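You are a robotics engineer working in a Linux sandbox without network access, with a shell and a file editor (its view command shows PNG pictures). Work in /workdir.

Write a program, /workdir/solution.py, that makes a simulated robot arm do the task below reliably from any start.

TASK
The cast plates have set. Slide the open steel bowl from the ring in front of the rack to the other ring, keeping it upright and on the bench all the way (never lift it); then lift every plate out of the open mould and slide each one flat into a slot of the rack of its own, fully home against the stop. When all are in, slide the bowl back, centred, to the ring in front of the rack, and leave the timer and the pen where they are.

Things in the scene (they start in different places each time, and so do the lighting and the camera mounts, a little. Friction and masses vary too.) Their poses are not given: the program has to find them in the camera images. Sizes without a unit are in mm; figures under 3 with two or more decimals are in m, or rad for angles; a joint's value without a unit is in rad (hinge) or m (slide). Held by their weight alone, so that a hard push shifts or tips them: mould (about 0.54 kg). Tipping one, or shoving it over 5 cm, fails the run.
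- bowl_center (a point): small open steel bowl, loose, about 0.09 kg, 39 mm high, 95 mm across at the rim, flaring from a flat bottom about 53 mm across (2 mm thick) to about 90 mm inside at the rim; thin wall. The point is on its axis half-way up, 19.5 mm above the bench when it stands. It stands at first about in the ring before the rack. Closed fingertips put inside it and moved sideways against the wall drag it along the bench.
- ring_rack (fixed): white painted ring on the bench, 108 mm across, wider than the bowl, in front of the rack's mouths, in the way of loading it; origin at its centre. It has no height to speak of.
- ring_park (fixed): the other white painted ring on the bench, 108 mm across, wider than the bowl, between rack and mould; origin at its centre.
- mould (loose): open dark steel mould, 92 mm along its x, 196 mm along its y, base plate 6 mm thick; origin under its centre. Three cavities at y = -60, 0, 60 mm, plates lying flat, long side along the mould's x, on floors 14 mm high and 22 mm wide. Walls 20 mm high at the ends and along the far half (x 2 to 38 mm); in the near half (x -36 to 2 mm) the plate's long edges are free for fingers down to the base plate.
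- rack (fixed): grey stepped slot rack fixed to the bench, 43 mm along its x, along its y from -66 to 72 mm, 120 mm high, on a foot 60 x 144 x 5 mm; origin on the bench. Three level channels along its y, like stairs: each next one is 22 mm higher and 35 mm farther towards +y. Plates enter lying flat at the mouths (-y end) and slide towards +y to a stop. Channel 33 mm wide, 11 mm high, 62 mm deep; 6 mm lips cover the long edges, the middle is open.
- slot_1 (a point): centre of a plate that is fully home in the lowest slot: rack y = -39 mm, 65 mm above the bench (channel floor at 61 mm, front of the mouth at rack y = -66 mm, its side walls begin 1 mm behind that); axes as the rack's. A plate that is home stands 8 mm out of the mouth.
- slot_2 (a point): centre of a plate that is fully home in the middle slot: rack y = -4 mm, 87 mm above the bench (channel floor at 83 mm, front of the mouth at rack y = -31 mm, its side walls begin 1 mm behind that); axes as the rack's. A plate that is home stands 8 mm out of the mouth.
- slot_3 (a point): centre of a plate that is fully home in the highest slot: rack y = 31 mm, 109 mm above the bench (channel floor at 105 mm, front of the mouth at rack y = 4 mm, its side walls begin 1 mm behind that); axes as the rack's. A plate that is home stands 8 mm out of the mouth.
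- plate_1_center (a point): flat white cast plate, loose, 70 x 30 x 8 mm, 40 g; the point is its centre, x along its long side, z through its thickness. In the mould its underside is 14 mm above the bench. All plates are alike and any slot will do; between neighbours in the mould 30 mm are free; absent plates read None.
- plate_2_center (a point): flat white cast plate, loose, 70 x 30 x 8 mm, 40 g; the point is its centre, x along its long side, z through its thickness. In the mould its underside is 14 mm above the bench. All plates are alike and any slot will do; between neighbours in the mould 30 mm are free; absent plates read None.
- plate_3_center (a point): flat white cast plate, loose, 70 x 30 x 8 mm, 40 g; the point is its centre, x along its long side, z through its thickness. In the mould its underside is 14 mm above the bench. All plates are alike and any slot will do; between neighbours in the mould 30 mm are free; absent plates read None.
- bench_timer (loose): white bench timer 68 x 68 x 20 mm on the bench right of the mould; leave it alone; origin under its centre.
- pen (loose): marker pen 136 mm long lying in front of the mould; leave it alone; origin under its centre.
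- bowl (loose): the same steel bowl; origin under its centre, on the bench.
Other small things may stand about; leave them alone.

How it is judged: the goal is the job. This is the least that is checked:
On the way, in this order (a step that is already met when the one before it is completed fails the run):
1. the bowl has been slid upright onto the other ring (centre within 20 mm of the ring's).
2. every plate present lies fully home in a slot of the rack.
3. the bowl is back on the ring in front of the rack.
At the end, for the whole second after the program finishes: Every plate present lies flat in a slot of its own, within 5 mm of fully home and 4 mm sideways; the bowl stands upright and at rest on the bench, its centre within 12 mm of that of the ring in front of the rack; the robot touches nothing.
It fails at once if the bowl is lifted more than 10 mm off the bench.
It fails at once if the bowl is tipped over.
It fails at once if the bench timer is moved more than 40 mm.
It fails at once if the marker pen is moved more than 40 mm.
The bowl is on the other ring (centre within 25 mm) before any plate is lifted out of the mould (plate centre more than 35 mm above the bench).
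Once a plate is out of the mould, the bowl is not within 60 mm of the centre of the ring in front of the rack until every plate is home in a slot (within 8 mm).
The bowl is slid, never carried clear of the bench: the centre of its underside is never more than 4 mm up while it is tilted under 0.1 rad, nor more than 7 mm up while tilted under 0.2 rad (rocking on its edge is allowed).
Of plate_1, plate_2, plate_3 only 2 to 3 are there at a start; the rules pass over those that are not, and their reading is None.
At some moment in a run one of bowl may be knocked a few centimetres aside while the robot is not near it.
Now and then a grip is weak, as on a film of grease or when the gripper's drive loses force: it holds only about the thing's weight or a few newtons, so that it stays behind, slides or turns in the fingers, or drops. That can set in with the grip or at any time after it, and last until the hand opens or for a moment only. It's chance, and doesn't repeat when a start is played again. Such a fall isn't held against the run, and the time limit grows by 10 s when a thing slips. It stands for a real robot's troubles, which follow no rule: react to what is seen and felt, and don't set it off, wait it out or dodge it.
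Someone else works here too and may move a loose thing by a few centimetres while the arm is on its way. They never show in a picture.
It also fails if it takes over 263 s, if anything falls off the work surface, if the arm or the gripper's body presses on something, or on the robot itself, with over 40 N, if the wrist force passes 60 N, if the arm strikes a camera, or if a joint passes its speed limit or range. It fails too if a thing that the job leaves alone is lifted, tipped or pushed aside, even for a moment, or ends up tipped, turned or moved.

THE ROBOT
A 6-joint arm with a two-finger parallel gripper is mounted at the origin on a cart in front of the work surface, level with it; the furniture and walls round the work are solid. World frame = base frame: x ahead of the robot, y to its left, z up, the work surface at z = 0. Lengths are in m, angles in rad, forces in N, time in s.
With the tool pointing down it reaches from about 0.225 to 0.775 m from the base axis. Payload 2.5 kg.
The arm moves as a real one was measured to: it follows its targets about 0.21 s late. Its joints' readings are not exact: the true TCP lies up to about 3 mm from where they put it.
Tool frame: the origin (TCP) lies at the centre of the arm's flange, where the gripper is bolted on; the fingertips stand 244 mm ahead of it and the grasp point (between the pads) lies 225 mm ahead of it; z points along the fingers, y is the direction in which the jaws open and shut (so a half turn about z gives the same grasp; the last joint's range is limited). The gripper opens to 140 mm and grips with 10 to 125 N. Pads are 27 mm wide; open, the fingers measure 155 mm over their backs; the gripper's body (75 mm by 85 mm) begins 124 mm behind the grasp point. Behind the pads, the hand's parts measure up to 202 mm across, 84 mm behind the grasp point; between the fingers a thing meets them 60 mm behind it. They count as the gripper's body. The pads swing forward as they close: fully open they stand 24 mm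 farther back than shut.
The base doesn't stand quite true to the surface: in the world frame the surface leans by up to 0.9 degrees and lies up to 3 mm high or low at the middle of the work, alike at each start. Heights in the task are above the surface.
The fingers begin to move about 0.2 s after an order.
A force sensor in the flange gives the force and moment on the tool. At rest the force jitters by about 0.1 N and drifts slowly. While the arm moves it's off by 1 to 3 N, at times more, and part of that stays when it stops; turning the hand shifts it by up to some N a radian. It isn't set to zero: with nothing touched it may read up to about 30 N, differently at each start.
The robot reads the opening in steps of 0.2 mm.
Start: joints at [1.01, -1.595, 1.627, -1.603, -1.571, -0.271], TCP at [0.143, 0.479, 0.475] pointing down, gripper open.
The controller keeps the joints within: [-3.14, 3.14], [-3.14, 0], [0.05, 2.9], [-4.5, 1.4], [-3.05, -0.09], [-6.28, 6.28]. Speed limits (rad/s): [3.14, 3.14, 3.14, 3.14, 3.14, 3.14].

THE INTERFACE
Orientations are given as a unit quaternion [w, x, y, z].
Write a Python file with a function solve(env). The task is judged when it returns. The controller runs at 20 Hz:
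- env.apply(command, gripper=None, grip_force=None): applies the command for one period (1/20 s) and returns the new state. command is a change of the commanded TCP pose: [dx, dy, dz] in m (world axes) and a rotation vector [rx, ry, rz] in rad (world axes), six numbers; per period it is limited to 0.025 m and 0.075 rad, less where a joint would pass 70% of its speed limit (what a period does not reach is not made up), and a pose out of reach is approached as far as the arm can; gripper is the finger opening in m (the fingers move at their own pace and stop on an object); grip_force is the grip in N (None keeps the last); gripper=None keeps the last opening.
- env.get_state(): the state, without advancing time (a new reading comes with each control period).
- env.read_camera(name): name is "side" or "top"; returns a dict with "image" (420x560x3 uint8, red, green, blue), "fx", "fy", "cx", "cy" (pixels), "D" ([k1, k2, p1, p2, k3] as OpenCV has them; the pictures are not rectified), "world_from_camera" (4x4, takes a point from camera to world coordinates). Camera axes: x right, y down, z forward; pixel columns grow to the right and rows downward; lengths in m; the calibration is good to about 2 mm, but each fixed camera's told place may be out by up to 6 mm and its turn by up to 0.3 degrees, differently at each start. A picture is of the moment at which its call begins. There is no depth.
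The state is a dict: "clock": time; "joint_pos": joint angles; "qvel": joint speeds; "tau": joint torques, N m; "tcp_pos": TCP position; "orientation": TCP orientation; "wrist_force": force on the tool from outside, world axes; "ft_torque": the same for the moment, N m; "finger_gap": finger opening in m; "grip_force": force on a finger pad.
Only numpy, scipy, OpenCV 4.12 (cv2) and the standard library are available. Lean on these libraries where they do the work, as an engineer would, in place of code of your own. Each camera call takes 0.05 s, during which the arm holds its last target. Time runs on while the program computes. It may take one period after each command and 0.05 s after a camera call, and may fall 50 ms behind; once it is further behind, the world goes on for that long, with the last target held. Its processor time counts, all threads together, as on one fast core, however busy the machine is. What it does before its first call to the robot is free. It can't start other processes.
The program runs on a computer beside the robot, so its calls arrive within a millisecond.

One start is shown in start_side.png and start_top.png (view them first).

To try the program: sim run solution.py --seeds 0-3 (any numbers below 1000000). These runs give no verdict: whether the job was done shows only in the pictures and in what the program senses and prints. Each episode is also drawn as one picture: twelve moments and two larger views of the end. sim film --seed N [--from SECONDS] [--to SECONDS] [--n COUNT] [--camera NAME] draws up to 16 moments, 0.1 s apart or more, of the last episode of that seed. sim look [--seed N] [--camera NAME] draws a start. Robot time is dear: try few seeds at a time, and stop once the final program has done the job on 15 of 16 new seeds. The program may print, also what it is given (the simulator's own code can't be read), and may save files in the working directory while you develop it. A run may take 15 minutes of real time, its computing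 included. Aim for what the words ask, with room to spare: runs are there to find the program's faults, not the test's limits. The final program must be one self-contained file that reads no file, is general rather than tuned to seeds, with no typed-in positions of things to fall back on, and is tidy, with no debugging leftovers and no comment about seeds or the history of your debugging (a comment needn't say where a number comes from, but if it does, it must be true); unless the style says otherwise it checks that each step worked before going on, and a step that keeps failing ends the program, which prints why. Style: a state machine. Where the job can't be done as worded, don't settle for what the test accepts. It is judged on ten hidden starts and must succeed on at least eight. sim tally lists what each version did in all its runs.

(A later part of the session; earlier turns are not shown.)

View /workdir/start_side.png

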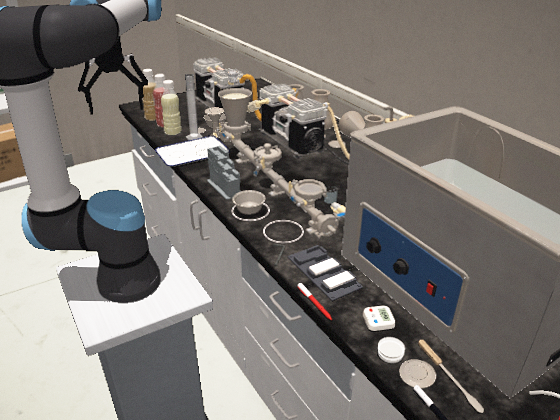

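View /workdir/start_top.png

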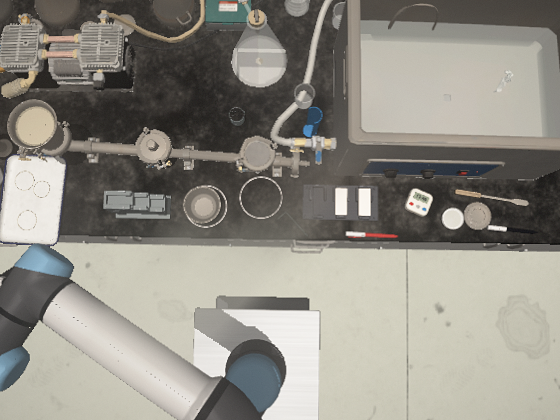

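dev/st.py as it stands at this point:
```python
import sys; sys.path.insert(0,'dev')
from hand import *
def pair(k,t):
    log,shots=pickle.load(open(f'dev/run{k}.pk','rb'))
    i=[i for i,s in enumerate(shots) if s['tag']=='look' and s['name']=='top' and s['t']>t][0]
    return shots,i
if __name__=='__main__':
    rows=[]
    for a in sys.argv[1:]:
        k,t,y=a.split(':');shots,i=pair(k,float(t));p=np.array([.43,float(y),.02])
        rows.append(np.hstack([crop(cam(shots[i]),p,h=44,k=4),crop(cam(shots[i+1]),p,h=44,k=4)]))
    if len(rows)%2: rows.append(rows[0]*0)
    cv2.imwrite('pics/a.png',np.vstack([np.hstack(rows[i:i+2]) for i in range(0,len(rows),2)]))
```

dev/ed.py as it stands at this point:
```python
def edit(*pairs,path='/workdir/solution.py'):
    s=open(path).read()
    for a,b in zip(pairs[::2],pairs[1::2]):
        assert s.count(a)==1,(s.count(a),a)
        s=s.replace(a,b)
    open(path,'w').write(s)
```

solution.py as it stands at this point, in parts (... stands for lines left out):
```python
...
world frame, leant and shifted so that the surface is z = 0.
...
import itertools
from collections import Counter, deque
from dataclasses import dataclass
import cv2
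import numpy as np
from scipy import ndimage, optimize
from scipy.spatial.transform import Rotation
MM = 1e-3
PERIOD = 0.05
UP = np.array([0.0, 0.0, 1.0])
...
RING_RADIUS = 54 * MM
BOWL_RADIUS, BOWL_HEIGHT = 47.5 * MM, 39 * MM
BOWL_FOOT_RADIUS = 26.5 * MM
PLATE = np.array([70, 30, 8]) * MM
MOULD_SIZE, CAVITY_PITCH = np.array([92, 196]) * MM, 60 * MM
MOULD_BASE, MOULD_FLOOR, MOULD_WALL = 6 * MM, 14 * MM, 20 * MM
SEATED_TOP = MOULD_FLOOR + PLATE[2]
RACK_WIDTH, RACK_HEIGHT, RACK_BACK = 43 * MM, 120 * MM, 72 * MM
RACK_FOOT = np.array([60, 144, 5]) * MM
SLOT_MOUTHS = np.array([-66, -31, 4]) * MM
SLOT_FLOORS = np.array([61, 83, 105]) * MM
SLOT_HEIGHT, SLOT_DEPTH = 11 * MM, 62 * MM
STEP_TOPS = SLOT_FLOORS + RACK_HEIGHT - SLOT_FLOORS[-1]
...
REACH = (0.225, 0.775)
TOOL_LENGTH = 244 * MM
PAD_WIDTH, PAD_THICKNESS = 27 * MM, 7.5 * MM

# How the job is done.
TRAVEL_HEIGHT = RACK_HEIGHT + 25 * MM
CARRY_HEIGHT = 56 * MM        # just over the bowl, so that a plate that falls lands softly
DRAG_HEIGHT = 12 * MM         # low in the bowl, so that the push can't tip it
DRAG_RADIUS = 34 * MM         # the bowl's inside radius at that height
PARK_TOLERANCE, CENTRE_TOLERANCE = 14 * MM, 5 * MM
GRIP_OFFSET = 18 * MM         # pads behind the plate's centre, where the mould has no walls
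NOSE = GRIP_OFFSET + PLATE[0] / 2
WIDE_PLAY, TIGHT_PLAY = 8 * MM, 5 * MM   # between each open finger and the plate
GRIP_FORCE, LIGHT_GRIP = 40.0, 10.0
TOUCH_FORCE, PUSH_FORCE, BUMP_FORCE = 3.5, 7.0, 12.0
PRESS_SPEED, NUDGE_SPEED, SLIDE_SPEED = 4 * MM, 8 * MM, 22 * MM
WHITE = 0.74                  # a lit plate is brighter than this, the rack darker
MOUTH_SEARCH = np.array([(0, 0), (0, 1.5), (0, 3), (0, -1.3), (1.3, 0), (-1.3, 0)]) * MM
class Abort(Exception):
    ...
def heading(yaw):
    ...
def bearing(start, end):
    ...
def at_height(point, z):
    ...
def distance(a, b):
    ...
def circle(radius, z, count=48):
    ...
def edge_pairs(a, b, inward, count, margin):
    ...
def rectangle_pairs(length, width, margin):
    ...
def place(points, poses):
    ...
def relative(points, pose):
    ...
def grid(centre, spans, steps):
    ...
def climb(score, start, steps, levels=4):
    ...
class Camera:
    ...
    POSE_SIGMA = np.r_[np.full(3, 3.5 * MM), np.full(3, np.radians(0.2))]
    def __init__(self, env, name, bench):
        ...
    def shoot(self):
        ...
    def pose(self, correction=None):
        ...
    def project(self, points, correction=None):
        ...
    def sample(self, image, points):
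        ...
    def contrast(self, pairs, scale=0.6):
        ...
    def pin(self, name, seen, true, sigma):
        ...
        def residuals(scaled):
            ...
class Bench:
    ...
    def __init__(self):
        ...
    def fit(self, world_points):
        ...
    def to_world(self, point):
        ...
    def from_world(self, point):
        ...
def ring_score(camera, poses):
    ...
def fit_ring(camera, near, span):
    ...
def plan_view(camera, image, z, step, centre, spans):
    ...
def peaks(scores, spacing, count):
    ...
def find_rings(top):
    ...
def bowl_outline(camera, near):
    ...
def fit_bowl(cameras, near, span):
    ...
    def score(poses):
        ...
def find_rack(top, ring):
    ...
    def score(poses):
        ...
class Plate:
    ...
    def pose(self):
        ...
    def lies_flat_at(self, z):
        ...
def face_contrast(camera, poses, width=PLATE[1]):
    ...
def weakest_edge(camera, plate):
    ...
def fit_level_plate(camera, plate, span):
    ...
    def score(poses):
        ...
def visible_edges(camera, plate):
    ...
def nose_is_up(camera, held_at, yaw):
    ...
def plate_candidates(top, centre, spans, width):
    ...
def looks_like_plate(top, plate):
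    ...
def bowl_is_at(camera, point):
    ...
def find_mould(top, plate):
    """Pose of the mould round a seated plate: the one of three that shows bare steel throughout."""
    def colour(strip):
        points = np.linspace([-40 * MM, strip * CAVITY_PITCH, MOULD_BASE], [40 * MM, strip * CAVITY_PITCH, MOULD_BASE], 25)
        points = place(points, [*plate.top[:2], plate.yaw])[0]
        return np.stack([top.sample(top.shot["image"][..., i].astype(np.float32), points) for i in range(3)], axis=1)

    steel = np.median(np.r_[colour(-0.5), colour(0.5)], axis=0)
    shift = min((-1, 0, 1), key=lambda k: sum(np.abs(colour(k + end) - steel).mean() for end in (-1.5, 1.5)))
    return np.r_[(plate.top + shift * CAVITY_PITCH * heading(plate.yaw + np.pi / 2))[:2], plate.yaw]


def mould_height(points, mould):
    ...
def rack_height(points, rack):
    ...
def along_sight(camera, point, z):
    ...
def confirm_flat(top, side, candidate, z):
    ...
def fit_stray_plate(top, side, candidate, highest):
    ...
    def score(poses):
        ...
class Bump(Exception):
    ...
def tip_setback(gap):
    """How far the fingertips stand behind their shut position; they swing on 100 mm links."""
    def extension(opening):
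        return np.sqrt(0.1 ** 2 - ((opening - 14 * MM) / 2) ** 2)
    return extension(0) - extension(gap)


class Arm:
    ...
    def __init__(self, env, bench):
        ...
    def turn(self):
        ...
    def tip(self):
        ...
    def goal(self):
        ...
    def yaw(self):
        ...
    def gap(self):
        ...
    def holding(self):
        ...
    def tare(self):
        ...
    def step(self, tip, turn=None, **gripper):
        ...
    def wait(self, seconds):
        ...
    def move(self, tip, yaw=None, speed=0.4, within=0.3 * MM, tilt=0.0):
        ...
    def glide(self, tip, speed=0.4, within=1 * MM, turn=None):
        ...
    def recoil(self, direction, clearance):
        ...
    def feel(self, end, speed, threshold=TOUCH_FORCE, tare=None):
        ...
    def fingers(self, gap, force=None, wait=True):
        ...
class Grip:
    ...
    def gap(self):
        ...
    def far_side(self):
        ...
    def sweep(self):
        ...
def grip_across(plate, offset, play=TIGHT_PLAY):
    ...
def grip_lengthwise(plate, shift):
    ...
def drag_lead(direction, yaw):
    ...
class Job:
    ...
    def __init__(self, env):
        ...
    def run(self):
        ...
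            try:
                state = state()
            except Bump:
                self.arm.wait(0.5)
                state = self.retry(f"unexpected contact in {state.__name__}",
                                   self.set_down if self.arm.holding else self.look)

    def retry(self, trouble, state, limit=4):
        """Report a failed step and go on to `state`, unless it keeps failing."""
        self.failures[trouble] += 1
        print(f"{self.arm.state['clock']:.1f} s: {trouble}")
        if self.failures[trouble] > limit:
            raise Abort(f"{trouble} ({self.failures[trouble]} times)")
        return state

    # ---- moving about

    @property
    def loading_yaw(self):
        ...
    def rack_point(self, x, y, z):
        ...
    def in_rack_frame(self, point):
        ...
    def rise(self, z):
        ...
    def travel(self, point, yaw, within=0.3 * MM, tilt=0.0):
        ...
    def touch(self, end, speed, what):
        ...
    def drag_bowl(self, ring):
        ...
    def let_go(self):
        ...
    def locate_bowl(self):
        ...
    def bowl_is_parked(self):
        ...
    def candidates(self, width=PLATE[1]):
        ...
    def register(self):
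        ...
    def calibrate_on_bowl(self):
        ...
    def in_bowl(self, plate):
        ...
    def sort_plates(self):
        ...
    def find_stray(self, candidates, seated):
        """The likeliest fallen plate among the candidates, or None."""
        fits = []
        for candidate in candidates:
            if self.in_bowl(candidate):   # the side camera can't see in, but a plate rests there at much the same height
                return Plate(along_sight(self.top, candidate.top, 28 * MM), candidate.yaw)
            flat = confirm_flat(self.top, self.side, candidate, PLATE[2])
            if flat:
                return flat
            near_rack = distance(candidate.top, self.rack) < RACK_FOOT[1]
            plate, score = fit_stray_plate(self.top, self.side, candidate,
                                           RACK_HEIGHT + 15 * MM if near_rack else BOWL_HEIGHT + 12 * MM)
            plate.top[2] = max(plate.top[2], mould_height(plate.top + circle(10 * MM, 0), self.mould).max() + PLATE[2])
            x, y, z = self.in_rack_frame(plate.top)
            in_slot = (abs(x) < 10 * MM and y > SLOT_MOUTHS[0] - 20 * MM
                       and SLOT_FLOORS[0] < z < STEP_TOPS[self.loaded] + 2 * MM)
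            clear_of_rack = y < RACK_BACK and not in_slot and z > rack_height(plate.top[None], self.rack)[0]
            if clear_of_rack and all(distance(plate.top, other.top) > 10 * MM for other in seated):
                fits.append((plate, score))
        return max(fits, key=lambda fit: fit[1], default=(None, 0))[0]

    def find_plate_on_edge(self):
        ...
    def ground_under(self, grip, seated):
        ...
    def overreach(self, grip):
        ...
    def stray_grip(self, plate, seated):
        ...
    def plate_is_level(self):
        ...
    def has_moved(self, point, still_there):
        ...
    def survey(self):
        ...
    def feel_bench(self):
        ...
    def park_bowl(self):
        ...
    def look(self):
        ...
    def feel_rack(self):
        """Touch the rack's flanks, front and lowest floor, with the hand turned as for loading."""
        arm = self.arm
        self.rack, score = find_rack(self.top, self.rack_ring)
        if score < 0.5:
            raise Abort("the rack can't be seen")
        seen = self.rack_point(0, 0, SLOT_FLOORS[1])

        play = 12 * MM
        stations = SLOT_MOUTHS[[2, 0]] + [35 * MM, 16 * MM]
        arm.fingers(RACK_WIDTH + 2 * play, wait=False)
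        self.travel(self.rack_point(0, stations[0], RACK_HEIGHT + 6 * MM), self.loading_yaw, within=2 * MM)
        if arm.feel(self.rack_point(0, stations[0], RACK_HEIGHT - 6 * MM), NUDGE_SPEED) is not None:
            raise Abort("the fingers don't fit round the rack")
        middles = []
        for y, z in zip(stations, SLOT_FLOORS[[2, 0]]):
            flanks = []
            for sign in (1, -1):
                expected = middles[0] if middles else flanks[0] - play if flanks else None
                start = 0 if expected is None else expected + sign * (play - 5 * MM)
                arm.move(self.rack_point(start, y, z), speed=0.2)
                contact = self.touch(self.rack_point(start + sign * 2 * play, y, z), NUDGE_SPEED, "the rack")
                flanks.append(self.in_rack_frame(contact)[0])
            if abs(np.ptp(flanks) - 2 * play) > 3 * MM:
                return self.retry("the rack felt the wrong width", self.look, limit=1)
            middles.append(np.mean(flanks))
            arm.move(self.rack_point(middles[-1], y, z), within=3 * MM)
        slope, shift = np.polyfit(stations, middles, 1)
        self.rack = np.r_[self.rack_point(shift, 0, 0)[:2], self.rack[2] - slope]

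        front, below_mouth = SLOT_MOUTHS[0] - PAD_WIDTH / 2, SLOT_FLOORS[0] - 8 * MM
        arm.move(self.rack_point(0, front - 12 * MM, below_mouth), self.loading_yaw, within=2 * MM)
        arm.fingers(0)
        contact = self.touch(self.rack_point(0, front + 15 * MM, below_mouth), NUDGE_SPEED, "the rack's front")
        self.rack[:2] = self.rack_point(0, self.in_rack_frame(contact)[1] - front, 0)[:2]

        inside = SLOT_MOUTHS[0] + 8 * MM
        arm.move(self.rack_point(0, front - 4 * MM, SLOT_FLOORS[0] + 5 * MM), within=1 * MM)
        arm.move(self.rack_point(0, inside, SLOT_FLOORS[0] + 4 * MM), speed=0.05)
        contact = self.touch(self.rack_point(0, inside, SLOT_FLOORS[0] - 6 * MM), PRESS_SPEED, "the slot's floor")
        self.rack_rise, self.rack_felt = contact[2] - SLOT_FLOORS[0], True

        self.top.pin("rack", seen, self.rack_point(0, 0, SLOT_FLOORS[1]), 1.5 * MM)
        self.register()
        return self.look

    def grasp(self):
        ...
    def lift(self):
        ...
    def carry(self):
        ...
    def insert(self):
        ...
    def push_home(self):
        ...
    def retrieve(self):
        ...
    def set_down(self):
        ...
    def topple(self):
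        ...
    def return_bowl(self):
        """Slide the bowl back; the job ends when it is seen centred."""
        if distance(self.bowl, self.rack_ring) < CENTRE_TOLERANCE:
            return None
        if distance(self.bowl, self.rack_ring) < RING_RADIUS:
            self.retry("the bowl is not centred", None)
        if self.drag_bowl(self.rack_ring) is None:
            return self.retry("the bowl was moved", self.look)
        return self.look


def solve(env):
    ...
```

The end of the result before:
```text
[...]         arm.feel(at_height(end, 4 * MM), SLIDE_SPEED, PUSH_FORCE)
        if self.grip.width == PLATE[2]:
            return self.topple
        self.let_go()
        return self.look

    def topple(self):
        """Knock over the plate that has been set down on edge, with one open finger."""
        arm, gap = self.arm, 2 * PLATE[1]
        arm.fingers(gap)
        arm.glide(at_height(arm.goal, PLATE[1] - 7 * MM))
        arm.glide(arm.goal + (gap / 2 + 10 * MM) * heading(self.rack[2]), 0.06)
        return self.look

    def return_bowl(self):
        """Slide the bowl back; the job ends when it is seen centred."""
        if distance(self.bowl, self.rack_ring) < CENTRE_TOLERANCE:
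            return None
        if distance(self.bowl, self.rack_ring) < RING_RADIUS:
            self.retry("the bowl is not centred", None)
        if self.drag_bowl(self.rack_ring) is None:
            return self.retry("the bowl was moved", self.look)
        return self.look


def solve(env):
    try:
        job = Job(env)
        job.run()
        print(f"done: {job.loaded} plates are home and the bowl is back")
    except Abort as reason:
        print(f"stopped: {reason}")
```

```bash
cd /workdir; python3 dev/st.py 25:136:0.24 25:155:0.24
```

View /workdir/pics/a.png

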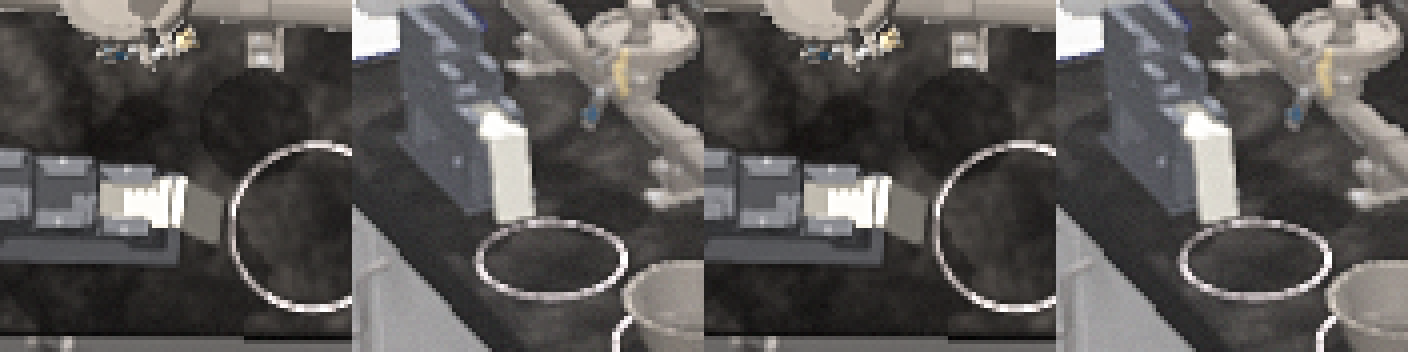

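```bash
cd /workdir; python3 - <<'E'
import sys; sys.path.insert(0,'dev')
from ed import edit
edit('''    def retry(self, trouble, state, limit=4):
        """Report a failed step and go on to `state`, unless it keeps failing."""
''','''    def report(self, trouble, limit=4):
        """Print a failed step, and end the job if it keeps failing."""
''',
'''times)")
        return state
''','''times)")

    def retry(self, trouble, state, limit=4):
        self.report(trouble, limit)
        return state
''',
'self.retry("the bowl is not centred", None)','self.report("the bowl is not centred")',
'''        middles = []
        for y, z in zip(stations, SLOT_FLOORS[[2, 0]]):
            flanks = []
            for sign in (1, -1):
                expected = middles[0] if middles else flanks[0] - play if flanks else None
                start = 0 if expected is None else expected + sign * (play - 5 * MM)
''','''        middles, middle = [], None
        for y, z in zip(stations, SLOT_FLOORS[[2, 0]]):
            flanks = []
            for sign in (1, -1):
                start = 0 if middle is None else middle + sign * (play - 5 * MM)
''',
'''                flanks.append(self.in_rack_frame(contact)[0])
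''','''                flanks.append(self.in_rack_frame(contact)[0])
                middle = flanks[-1] - sign * play
''',
'they swing on 100 mm links','modelled as a swing on 100 mm links',
"# the bowl's inside radius at that height","# about the bowl's inside radius at that height",
'''            if self.in_bowl(candidate):   # the side camera can't see in, but a plate rests there at much the same height
''','''            if self.in_bowl(candidate):
                # The side camera can't see in, but a plate always wedges there at much the same height.
''',
'''        points = np.linspace([-40 * MM, strip * CAVITY_PITCH, MOULD_BASE], [40 * MM, strip * CAVITY_PITCH, MOULD_BASE], 25)
        points = place(points, [*plate.top[:2], plate.yaw])[0]
        return np.stack([top.sample(top.shot["image"][..., i].astype(np.float32), points) for i in range(3)], axis=1)
''','''        y = strip * CAVITY_PITCH
        points = np.linspace([-40 * MM, y, MOULD_BASE], [40 * MM, y, MOULD_BASE], 25)
        points = place(points, [*plate.top[:2], plate.yaw])[0]
        return np.stack([top.sample(channel, points) for channel in channels], axis=1)
''',
'''    def colour(strip):''','''    channels = cv2.split(top.shot["image"].astype(np.float32))

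    def colour(strip):''',
"a plate always wedges","a plate wedges")
E
awk 'length>120{print FILENAME": "FNR": "length}' solution.py; python3 - <<'E'
import re
s=open('/workdir/solution.py').read()
for n in set(re.findall(r'def (\w+)',s))|set(re.findall(r'\b[A-Z_]{3,}\b',s)):
    if len(re.findall(r'\b'+n+r'\b',s))<2: print('unused',n)
E
sim run solution.py --seeds 100-107
```

```text
unused MORPH_TOPHAT
unused ZYX
unused YZX
unused BORDER_CONSTANT
unused MORPH_OPEN
unused solve
seed 100: ran (129.64 s, 2.69 s of it while the program computed)
  peaks (forces smoothed over 0.04 s; joint_speed as a share of its limit): {'wrist_N': 12.3, 'joint_speed': 0.44}; upsets: ['bowl knocked at 23.7 s']
  printed:
    25.1 s: the bowl is off the other ring
    done: 2 plates are home and the bowl is back
seed 101: ran (174.42 s, 3.27 s of it while the program computed)
  peaks (forces smoothed over 0.04 s; joint_speed as a share of its limit): {'wrist_N': 14.05, 'joint_speed': 0.43}; upsets: ['bowl knocked at 30.2 s']
  printed:
    48.1 s: the bowl is off the other ring
    127.2 s: the plate slipped as it was lifted
    done: 3 plates are home and the bowl is back
seed 102: ran (155.97 s, 2.92 s of it while the program computed)
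  peaks (forces smoothed over 0.04 s; joint_speed as a share of its limit): {'wrist_N': 11.72, 'joint_speed': 0.43}; upsets: ['bowl knocked at 63.8 s']
  printed:
    74.3 s: the bowl is off the other ring
    done: 3 plates are home and the bowl is back
seed 103: ran (129.19 s, 2.64 s of it while the program computed)
  peaks (forces smoothed over 0.04 s; joint_speed as a share of its limit): {'wrist_N': 13.66, 'joint_speed': 0.46}; upsets: ['bowl knocked at 33.0 s']
  printed:
    47.5 s: the bowl is off the other ring
    done: 2 plates are home and the bowl is back
seed 104: ran (158.19 s, 2.79 s of it while the program computed)
  peaks (forces smoothed over 0.04 s; joint_speed as a share of its limit): {'wrist_N': 17.33, 'joint_speed': 0.45}; upsets: ['bowl knocked at 27.9 s']
  printed:
    48.3 s: the bowl is off the other ring
    done: 3 plates are home and the bowl is back
seed 105: ran (129.5 s, 2.6 s of it while the program computed)
  peaks (forces smoothed over 0.04 s; joint_speed as a share of its limit): {'wrist_N': 13.51, 'joint_speed': 0.43}; upsets: ['bowl knocked at 44.3 s']
  printed:
    48.1 s: the bowl is off the other ring
    done: 2 plates are home and the bowl is back
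seed 106: ran (187.44 s, 3.59 s of it while the program computed)
  peaks (forces smoothed over 0.04 s; joint_speed as a share of its limit): {'wrist_N': 10.9, 'joint_speed': 0.45}; upsets: ['bowl knocked at 49.1 s']
  printed:
    57.4 s: the bowl was moved
    61.1 s: the bowl is off the other ring
    143.0 s: the plate is not held firmly and level
    done: 3 plates are home and the bowl is back
seed 107: ran (173.74 s, 3.19 s of it while the program computed)
  peaks (forces smoothed over 0.04 s; joint_speed as a share of its limit): {'wrist_N': 14.07, 'joint_speed': 0.43}; upsets: ['bowl knocked at 23.6 s']
  printed:
    25.1 s: the bowl is off the other ring
    100.2 s: the plate is not held firmly and level
    done: 3 plates are home and the bowl is back
seed 100 drawn, picture: /workdir/pics/film_43_100.png
seed 101 drawn, picture: /workdir/pics/film_43_101.png
seed 102 drawn, picture: /workdir/pics/film_43_102.png
seed 103 drawn, picture: /workdir/pics/film_43_103.png
seed 104 drawn, picture: /workdir/pics/film_43_104.png
seed 105 drawn, picture: /workdir/pics/film_43_105.png
seed 106 drawn, picture: /workdir/pics/film_43_106.png
seed 107 drawn, picture: /workdir/pics/film_43_107.png
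8 run
```

```bash
cd /workdir; sim run solution.py --seeds 108-115 | grep -v drawn; python3 - <<'E'
import cv2,glob,numpy as np
ims=[]
for s in range(100,116):
    f=sorted(glob.glob(f'/workdir/pics/film_*_{s}.png'))[-1];im=cv2.imread(f)[845:950,100:520]
    im=cv2.resize(im,None,fx=1.9,fy=1.9,interpolation=cv2.INTER_CUBIC);cv2.putText(im,str(s),(5,20),0,.7,(0,255,255),2);ims.append(im)
cv2.imwrite('/workdir/pics/ends.png',np.vstack([np.hstack(ims[i:i+2]) for i in range(0,16,2)]))
E
sim tally | tail -4
```

View /workdir/pics/ends.png

```text
seed 108: ran (158.15 s, 2.8 s of it while the program computed)
  peaks (forces smoothed over 0.04 s; joint_speed as a share of its limit): {'wrist_N': 12.32, 'joint_speed': 0.44}; upsets: ['bowl knocked at 33.2 s']
  printed:
    47.9 s: the bowl is off the other ring
    done: 3 plates are home and the bowl is back
seed 109: ran (117.8 s, 2.35 s of it while the program computed)
  peaks (forces smoothed over 0.04 s; joint_speed as a share of its limit): {'wrist_N': 13.71, 'joint_speed': 0.42}
  printed:
    done: 2 plates are home and the bowl is back
seed 110: ran (157.67 s, 2.77 s of it while the program computed)
  peaks (forces smoothed over 0.04 s; joint_speed as a share of its limit): {'wrist_N': 15.39, 'joint_speed': 0.44}; upsets: ['bowl knocked at 38.3 s']
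  printed:
    48.2 s: the bowl is off the other ring
    done: 3 plates are home and the bowl is back
seed 111: ran (145.27 s, 2.87 s of it while the program computed)
  peaks (forces smoothed over 0.04 s; joint_speed as a share of its limit): {'wrist_N': 14.46, 'joint_speed': 0.43}; upsets: ['bowl knocked at 23.4 s']
  printed:
    24.8 s: the bowl is off the other ring
    100.7 s: the plate is not held firmly and level
    done: 2 plates are home and the bowl is back
seed 112: ran (157.32 s, 2.83 s of it while the program computed)
  peaks (forces smoothed over 0.04 s; joint_speed as a share of its limit): {'wrist_N': 12.69, 'joint_speed': 0.43}; upsets: ['bowl knocked at 30.9 s']
  printed:
    47.8 s: the bowl is off the other ring
    done: 3 plates are home and the bowl is back
seed 113: ran (144.77 s, 2.58 s of it while the program computed)
  peaks (forces smoothed over 0.04 s; joint_speed as a share of its limit): {'wrist_N': 14.65, 'joint_speed': 0.44}
  printed:
    done: 3 plates are home and the bowl is back
seed 114: ran (141.47 s, 2.77 s of it while the program computed)
  peaks (forces smoothed over 0.04 s; joint_speed as a share of its limit): {'wrist_N': 13.66, 'joint_speed': 0.44}; upsets: ['bowl knocked at 48.3 s']
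  printed:
    58.1 s: the bowl was moved
    61.6 s: the bowl is off the other ring
    done: 2 plates are home and the bowl is back
seed 115: ran (124.02 s, 2.58 s of it while the program computed)
  peaks (forces smoothed over 0.04 s; joint_speed as a share of its limit): {'wrist_N': 12.43, 'joint_speed': 0.43}; upsets: ['bowl knocked at 12.9 s']
  printed:
    15.1 s: the bowl was moved
    17.6 s: the bowl is off the other ring
    done: 2 plates are home and the bowl is back
8 run
version 8, dev/d1.py: 1 runs, on seeds 13; peak wrist force 12 N, highest fall 33 mm, largest shift of a thing to be left alone 0 mm
version 9, dev/d2.py: 3 runs, on seeds 11,14-15; peak wrist force 15 N, highest fall 19 mm, largest shift of a thing to be left alone 1 mm
version 10, dev/d1.py: 3 runs, on seeds 7,11,13; peak wrist force 19 N, highest fall 40 mm, largest shift of a thing to be left alone 0 mm
version 11, solution.py as it stands: 16 runs, on seeds 100-115; peak wrist force 17 N, highest fall 1 mm, largest shift of a thing to be left alone 3 mm
```

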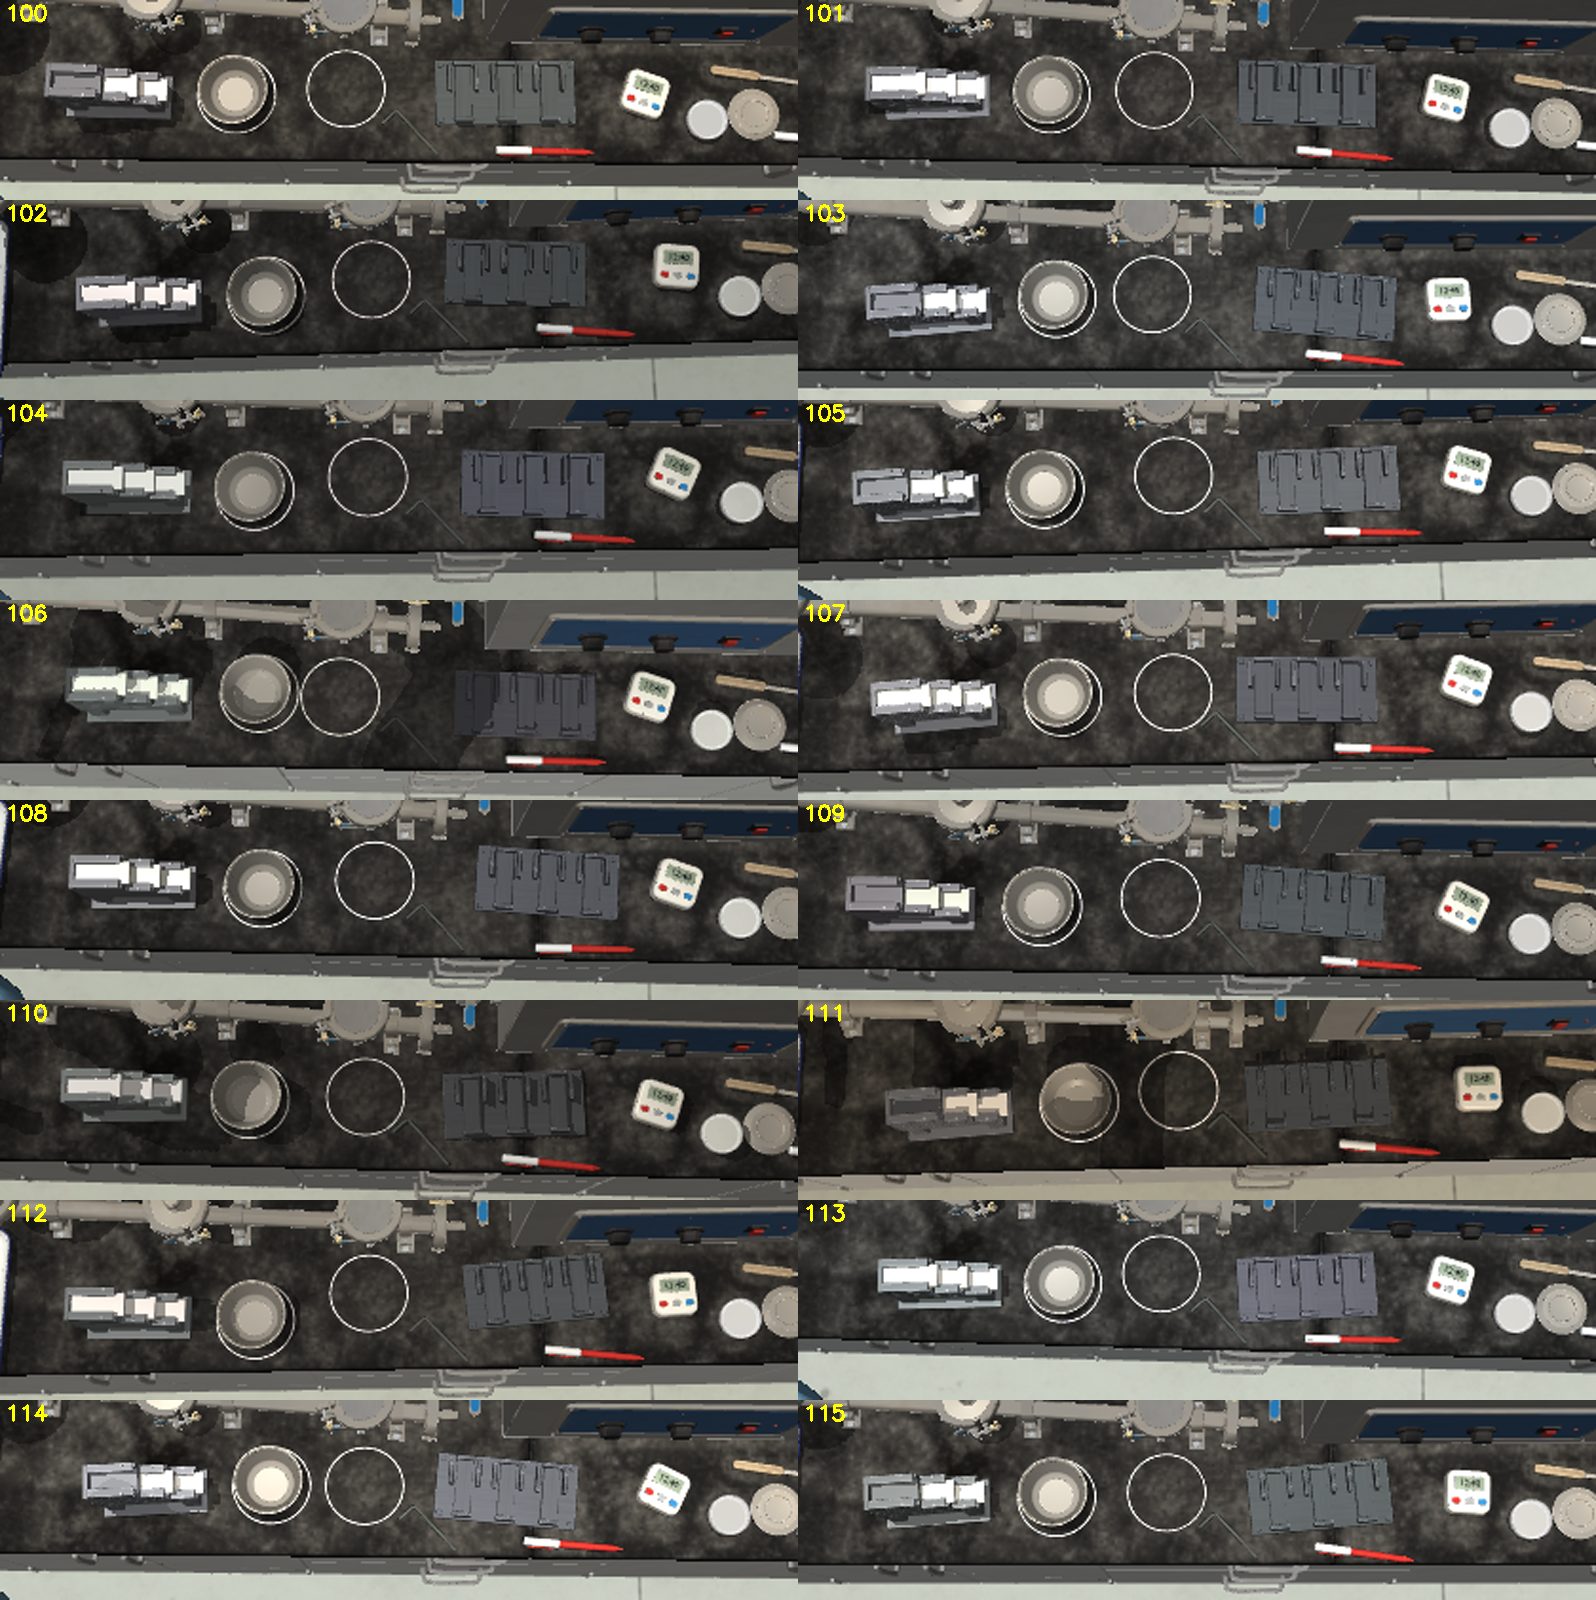

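```bash
cd /workdir; sim tally; sim film --seed 106 --from 0 --to 187 --n 2 --camera top; python3 -c "
import cv2,glob,os
f=max(glob.glob('/workdir/pics/part_*'),key=os.path.getmtime);print(f,cv2.imread(f).shape)"
```

```text
version 1, dev/grab.py: 8 runs, on seeds 0-7; peak wrist force 0 N, highest fall 0 mm, largest shift of a thing to be left alone 0 mm
version 2, dev/e1.py: 1 runs, on seeds 0; peak wrist force 49 N, highest fall 0 mm, largest shift of a thing to be left alone 0 mm
version 3, dev/d.py: 1 runs, on seeds 0; peak wrist force 13 N, highest fall 0 mm, largest shift of a thing to be left alone 0 mm
version 4, dev/d.py: 4 runs, on seeds 1-4; peak wrist force 14 N, highest fall 0 mm, largest shift of a thing to be left alone 0 mm
version 5, dev/d.py: 6 runs, on seeds 4-9; peak wrist force 17 N, highest fall 0 mm, largest shift of a thing to be left alone 7 mm
version 6, dev/d.py: 4 runs, on seeds 2,4,6,9; peak wrist force 45 N, highest fall 72 mm, largest shift of a thing to be left alone 33 mm
version 7, dev/d.py: 4 runs, on seeds 10-13; peak wrist force 15 N, highest fall 39 mm, largest shift of a thing to be left alone 1 mm
version 8, dev/d1.py: 1 runs, on seeds 13; peak wrist force 12 N, highest fall 33 mm, largest shift of a thing to be left alone 0 mm
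version 9, dev/d2.py: 3 runs, on seeds 11,14-15; peak wrist force 15 N, highest fall 19 mm, largest shift of a thing to be left alone 1 mm
version 10, dev/d1.py: 3 runs, on seeds 7,11,13; peak wrist force 19 N, highest fall 40 mm, largest shift of a thing to be left alone 0 mm
version 11, solution.py as it stands: 16 runs, on seeds 100-115; peak wrist force 17 N, highest fall 1 mm, largest shift of a thing to be left alone 3 mm
picture: /workdir/pics/part_1_106.png
/workdir/pics/part_1_106.png (450, 1200, 3)
```

```bash
cd /workdir; cat > dev/shift.py <<'E'
import subprocess,cv2,numpy as np
T={100:129,101:174,102:155,103:129,104:158,105:129,106:187,107:173,108:158,109:117,110:157,111:145,112:157,113:144,114:141,115:124}
rows=[]
for s,t in T.items():
    f=subprocess.run(f'sim film --seed {s} --from 0 --to {t} --n 2 --camera top',shell=True,capture_output=True,text=True).stdout.split()[-1]
    im=cv2.imread(f);a,b=im[:,:600],im[:,600:]
    d=cv2.absdiff(a,b).max(2)[170:275,270:590]
    d=cv2.cvtColor(np.clip(d*4.,0,255).astype('u1'),cv2.COLOR_GRAY2BGR)
    d=cv2.resize(np.hstack([b[170:275,270:590]//3+d//3*2]),None,fx=1.25,fy=1.25);cv2.putText(d,str(s),(3,15),0,.5,(0,255,255),1);rows.append(d)
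cv2.imwrite('pics/a.png',np.vstack([np.hstack(rows[i:i+4]) for i in range(0,16,4)]))
E
python3 dev/shift.py
```

View /workdir/pics/a.png

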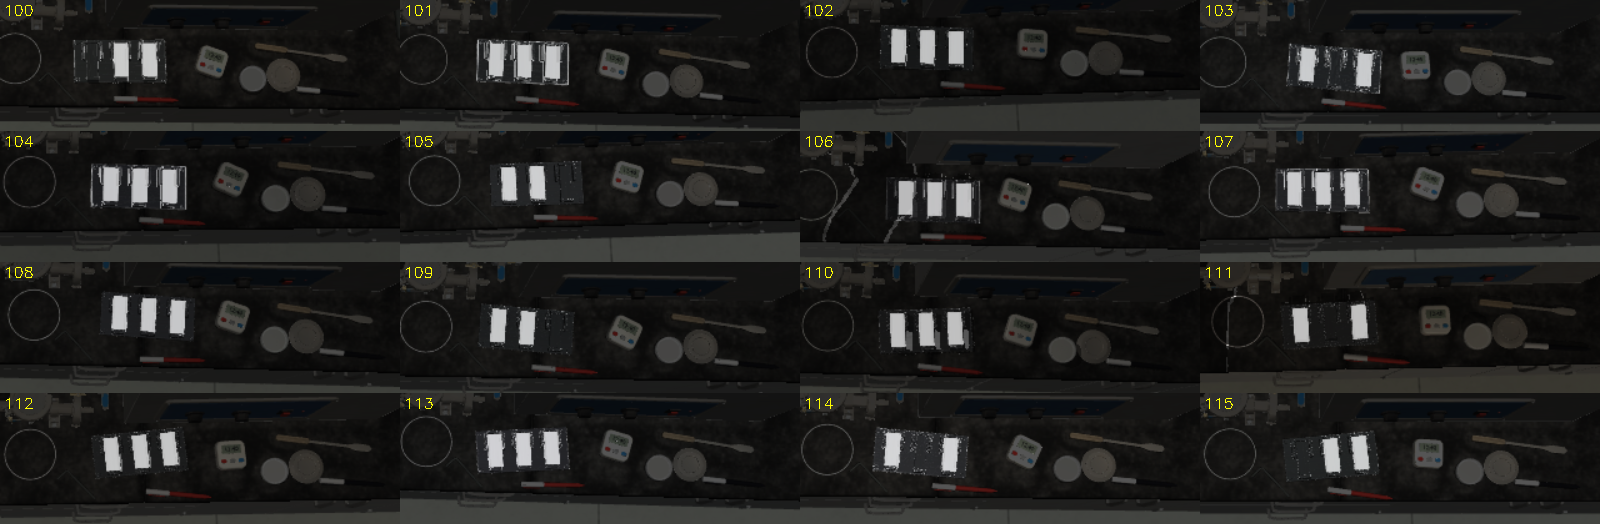

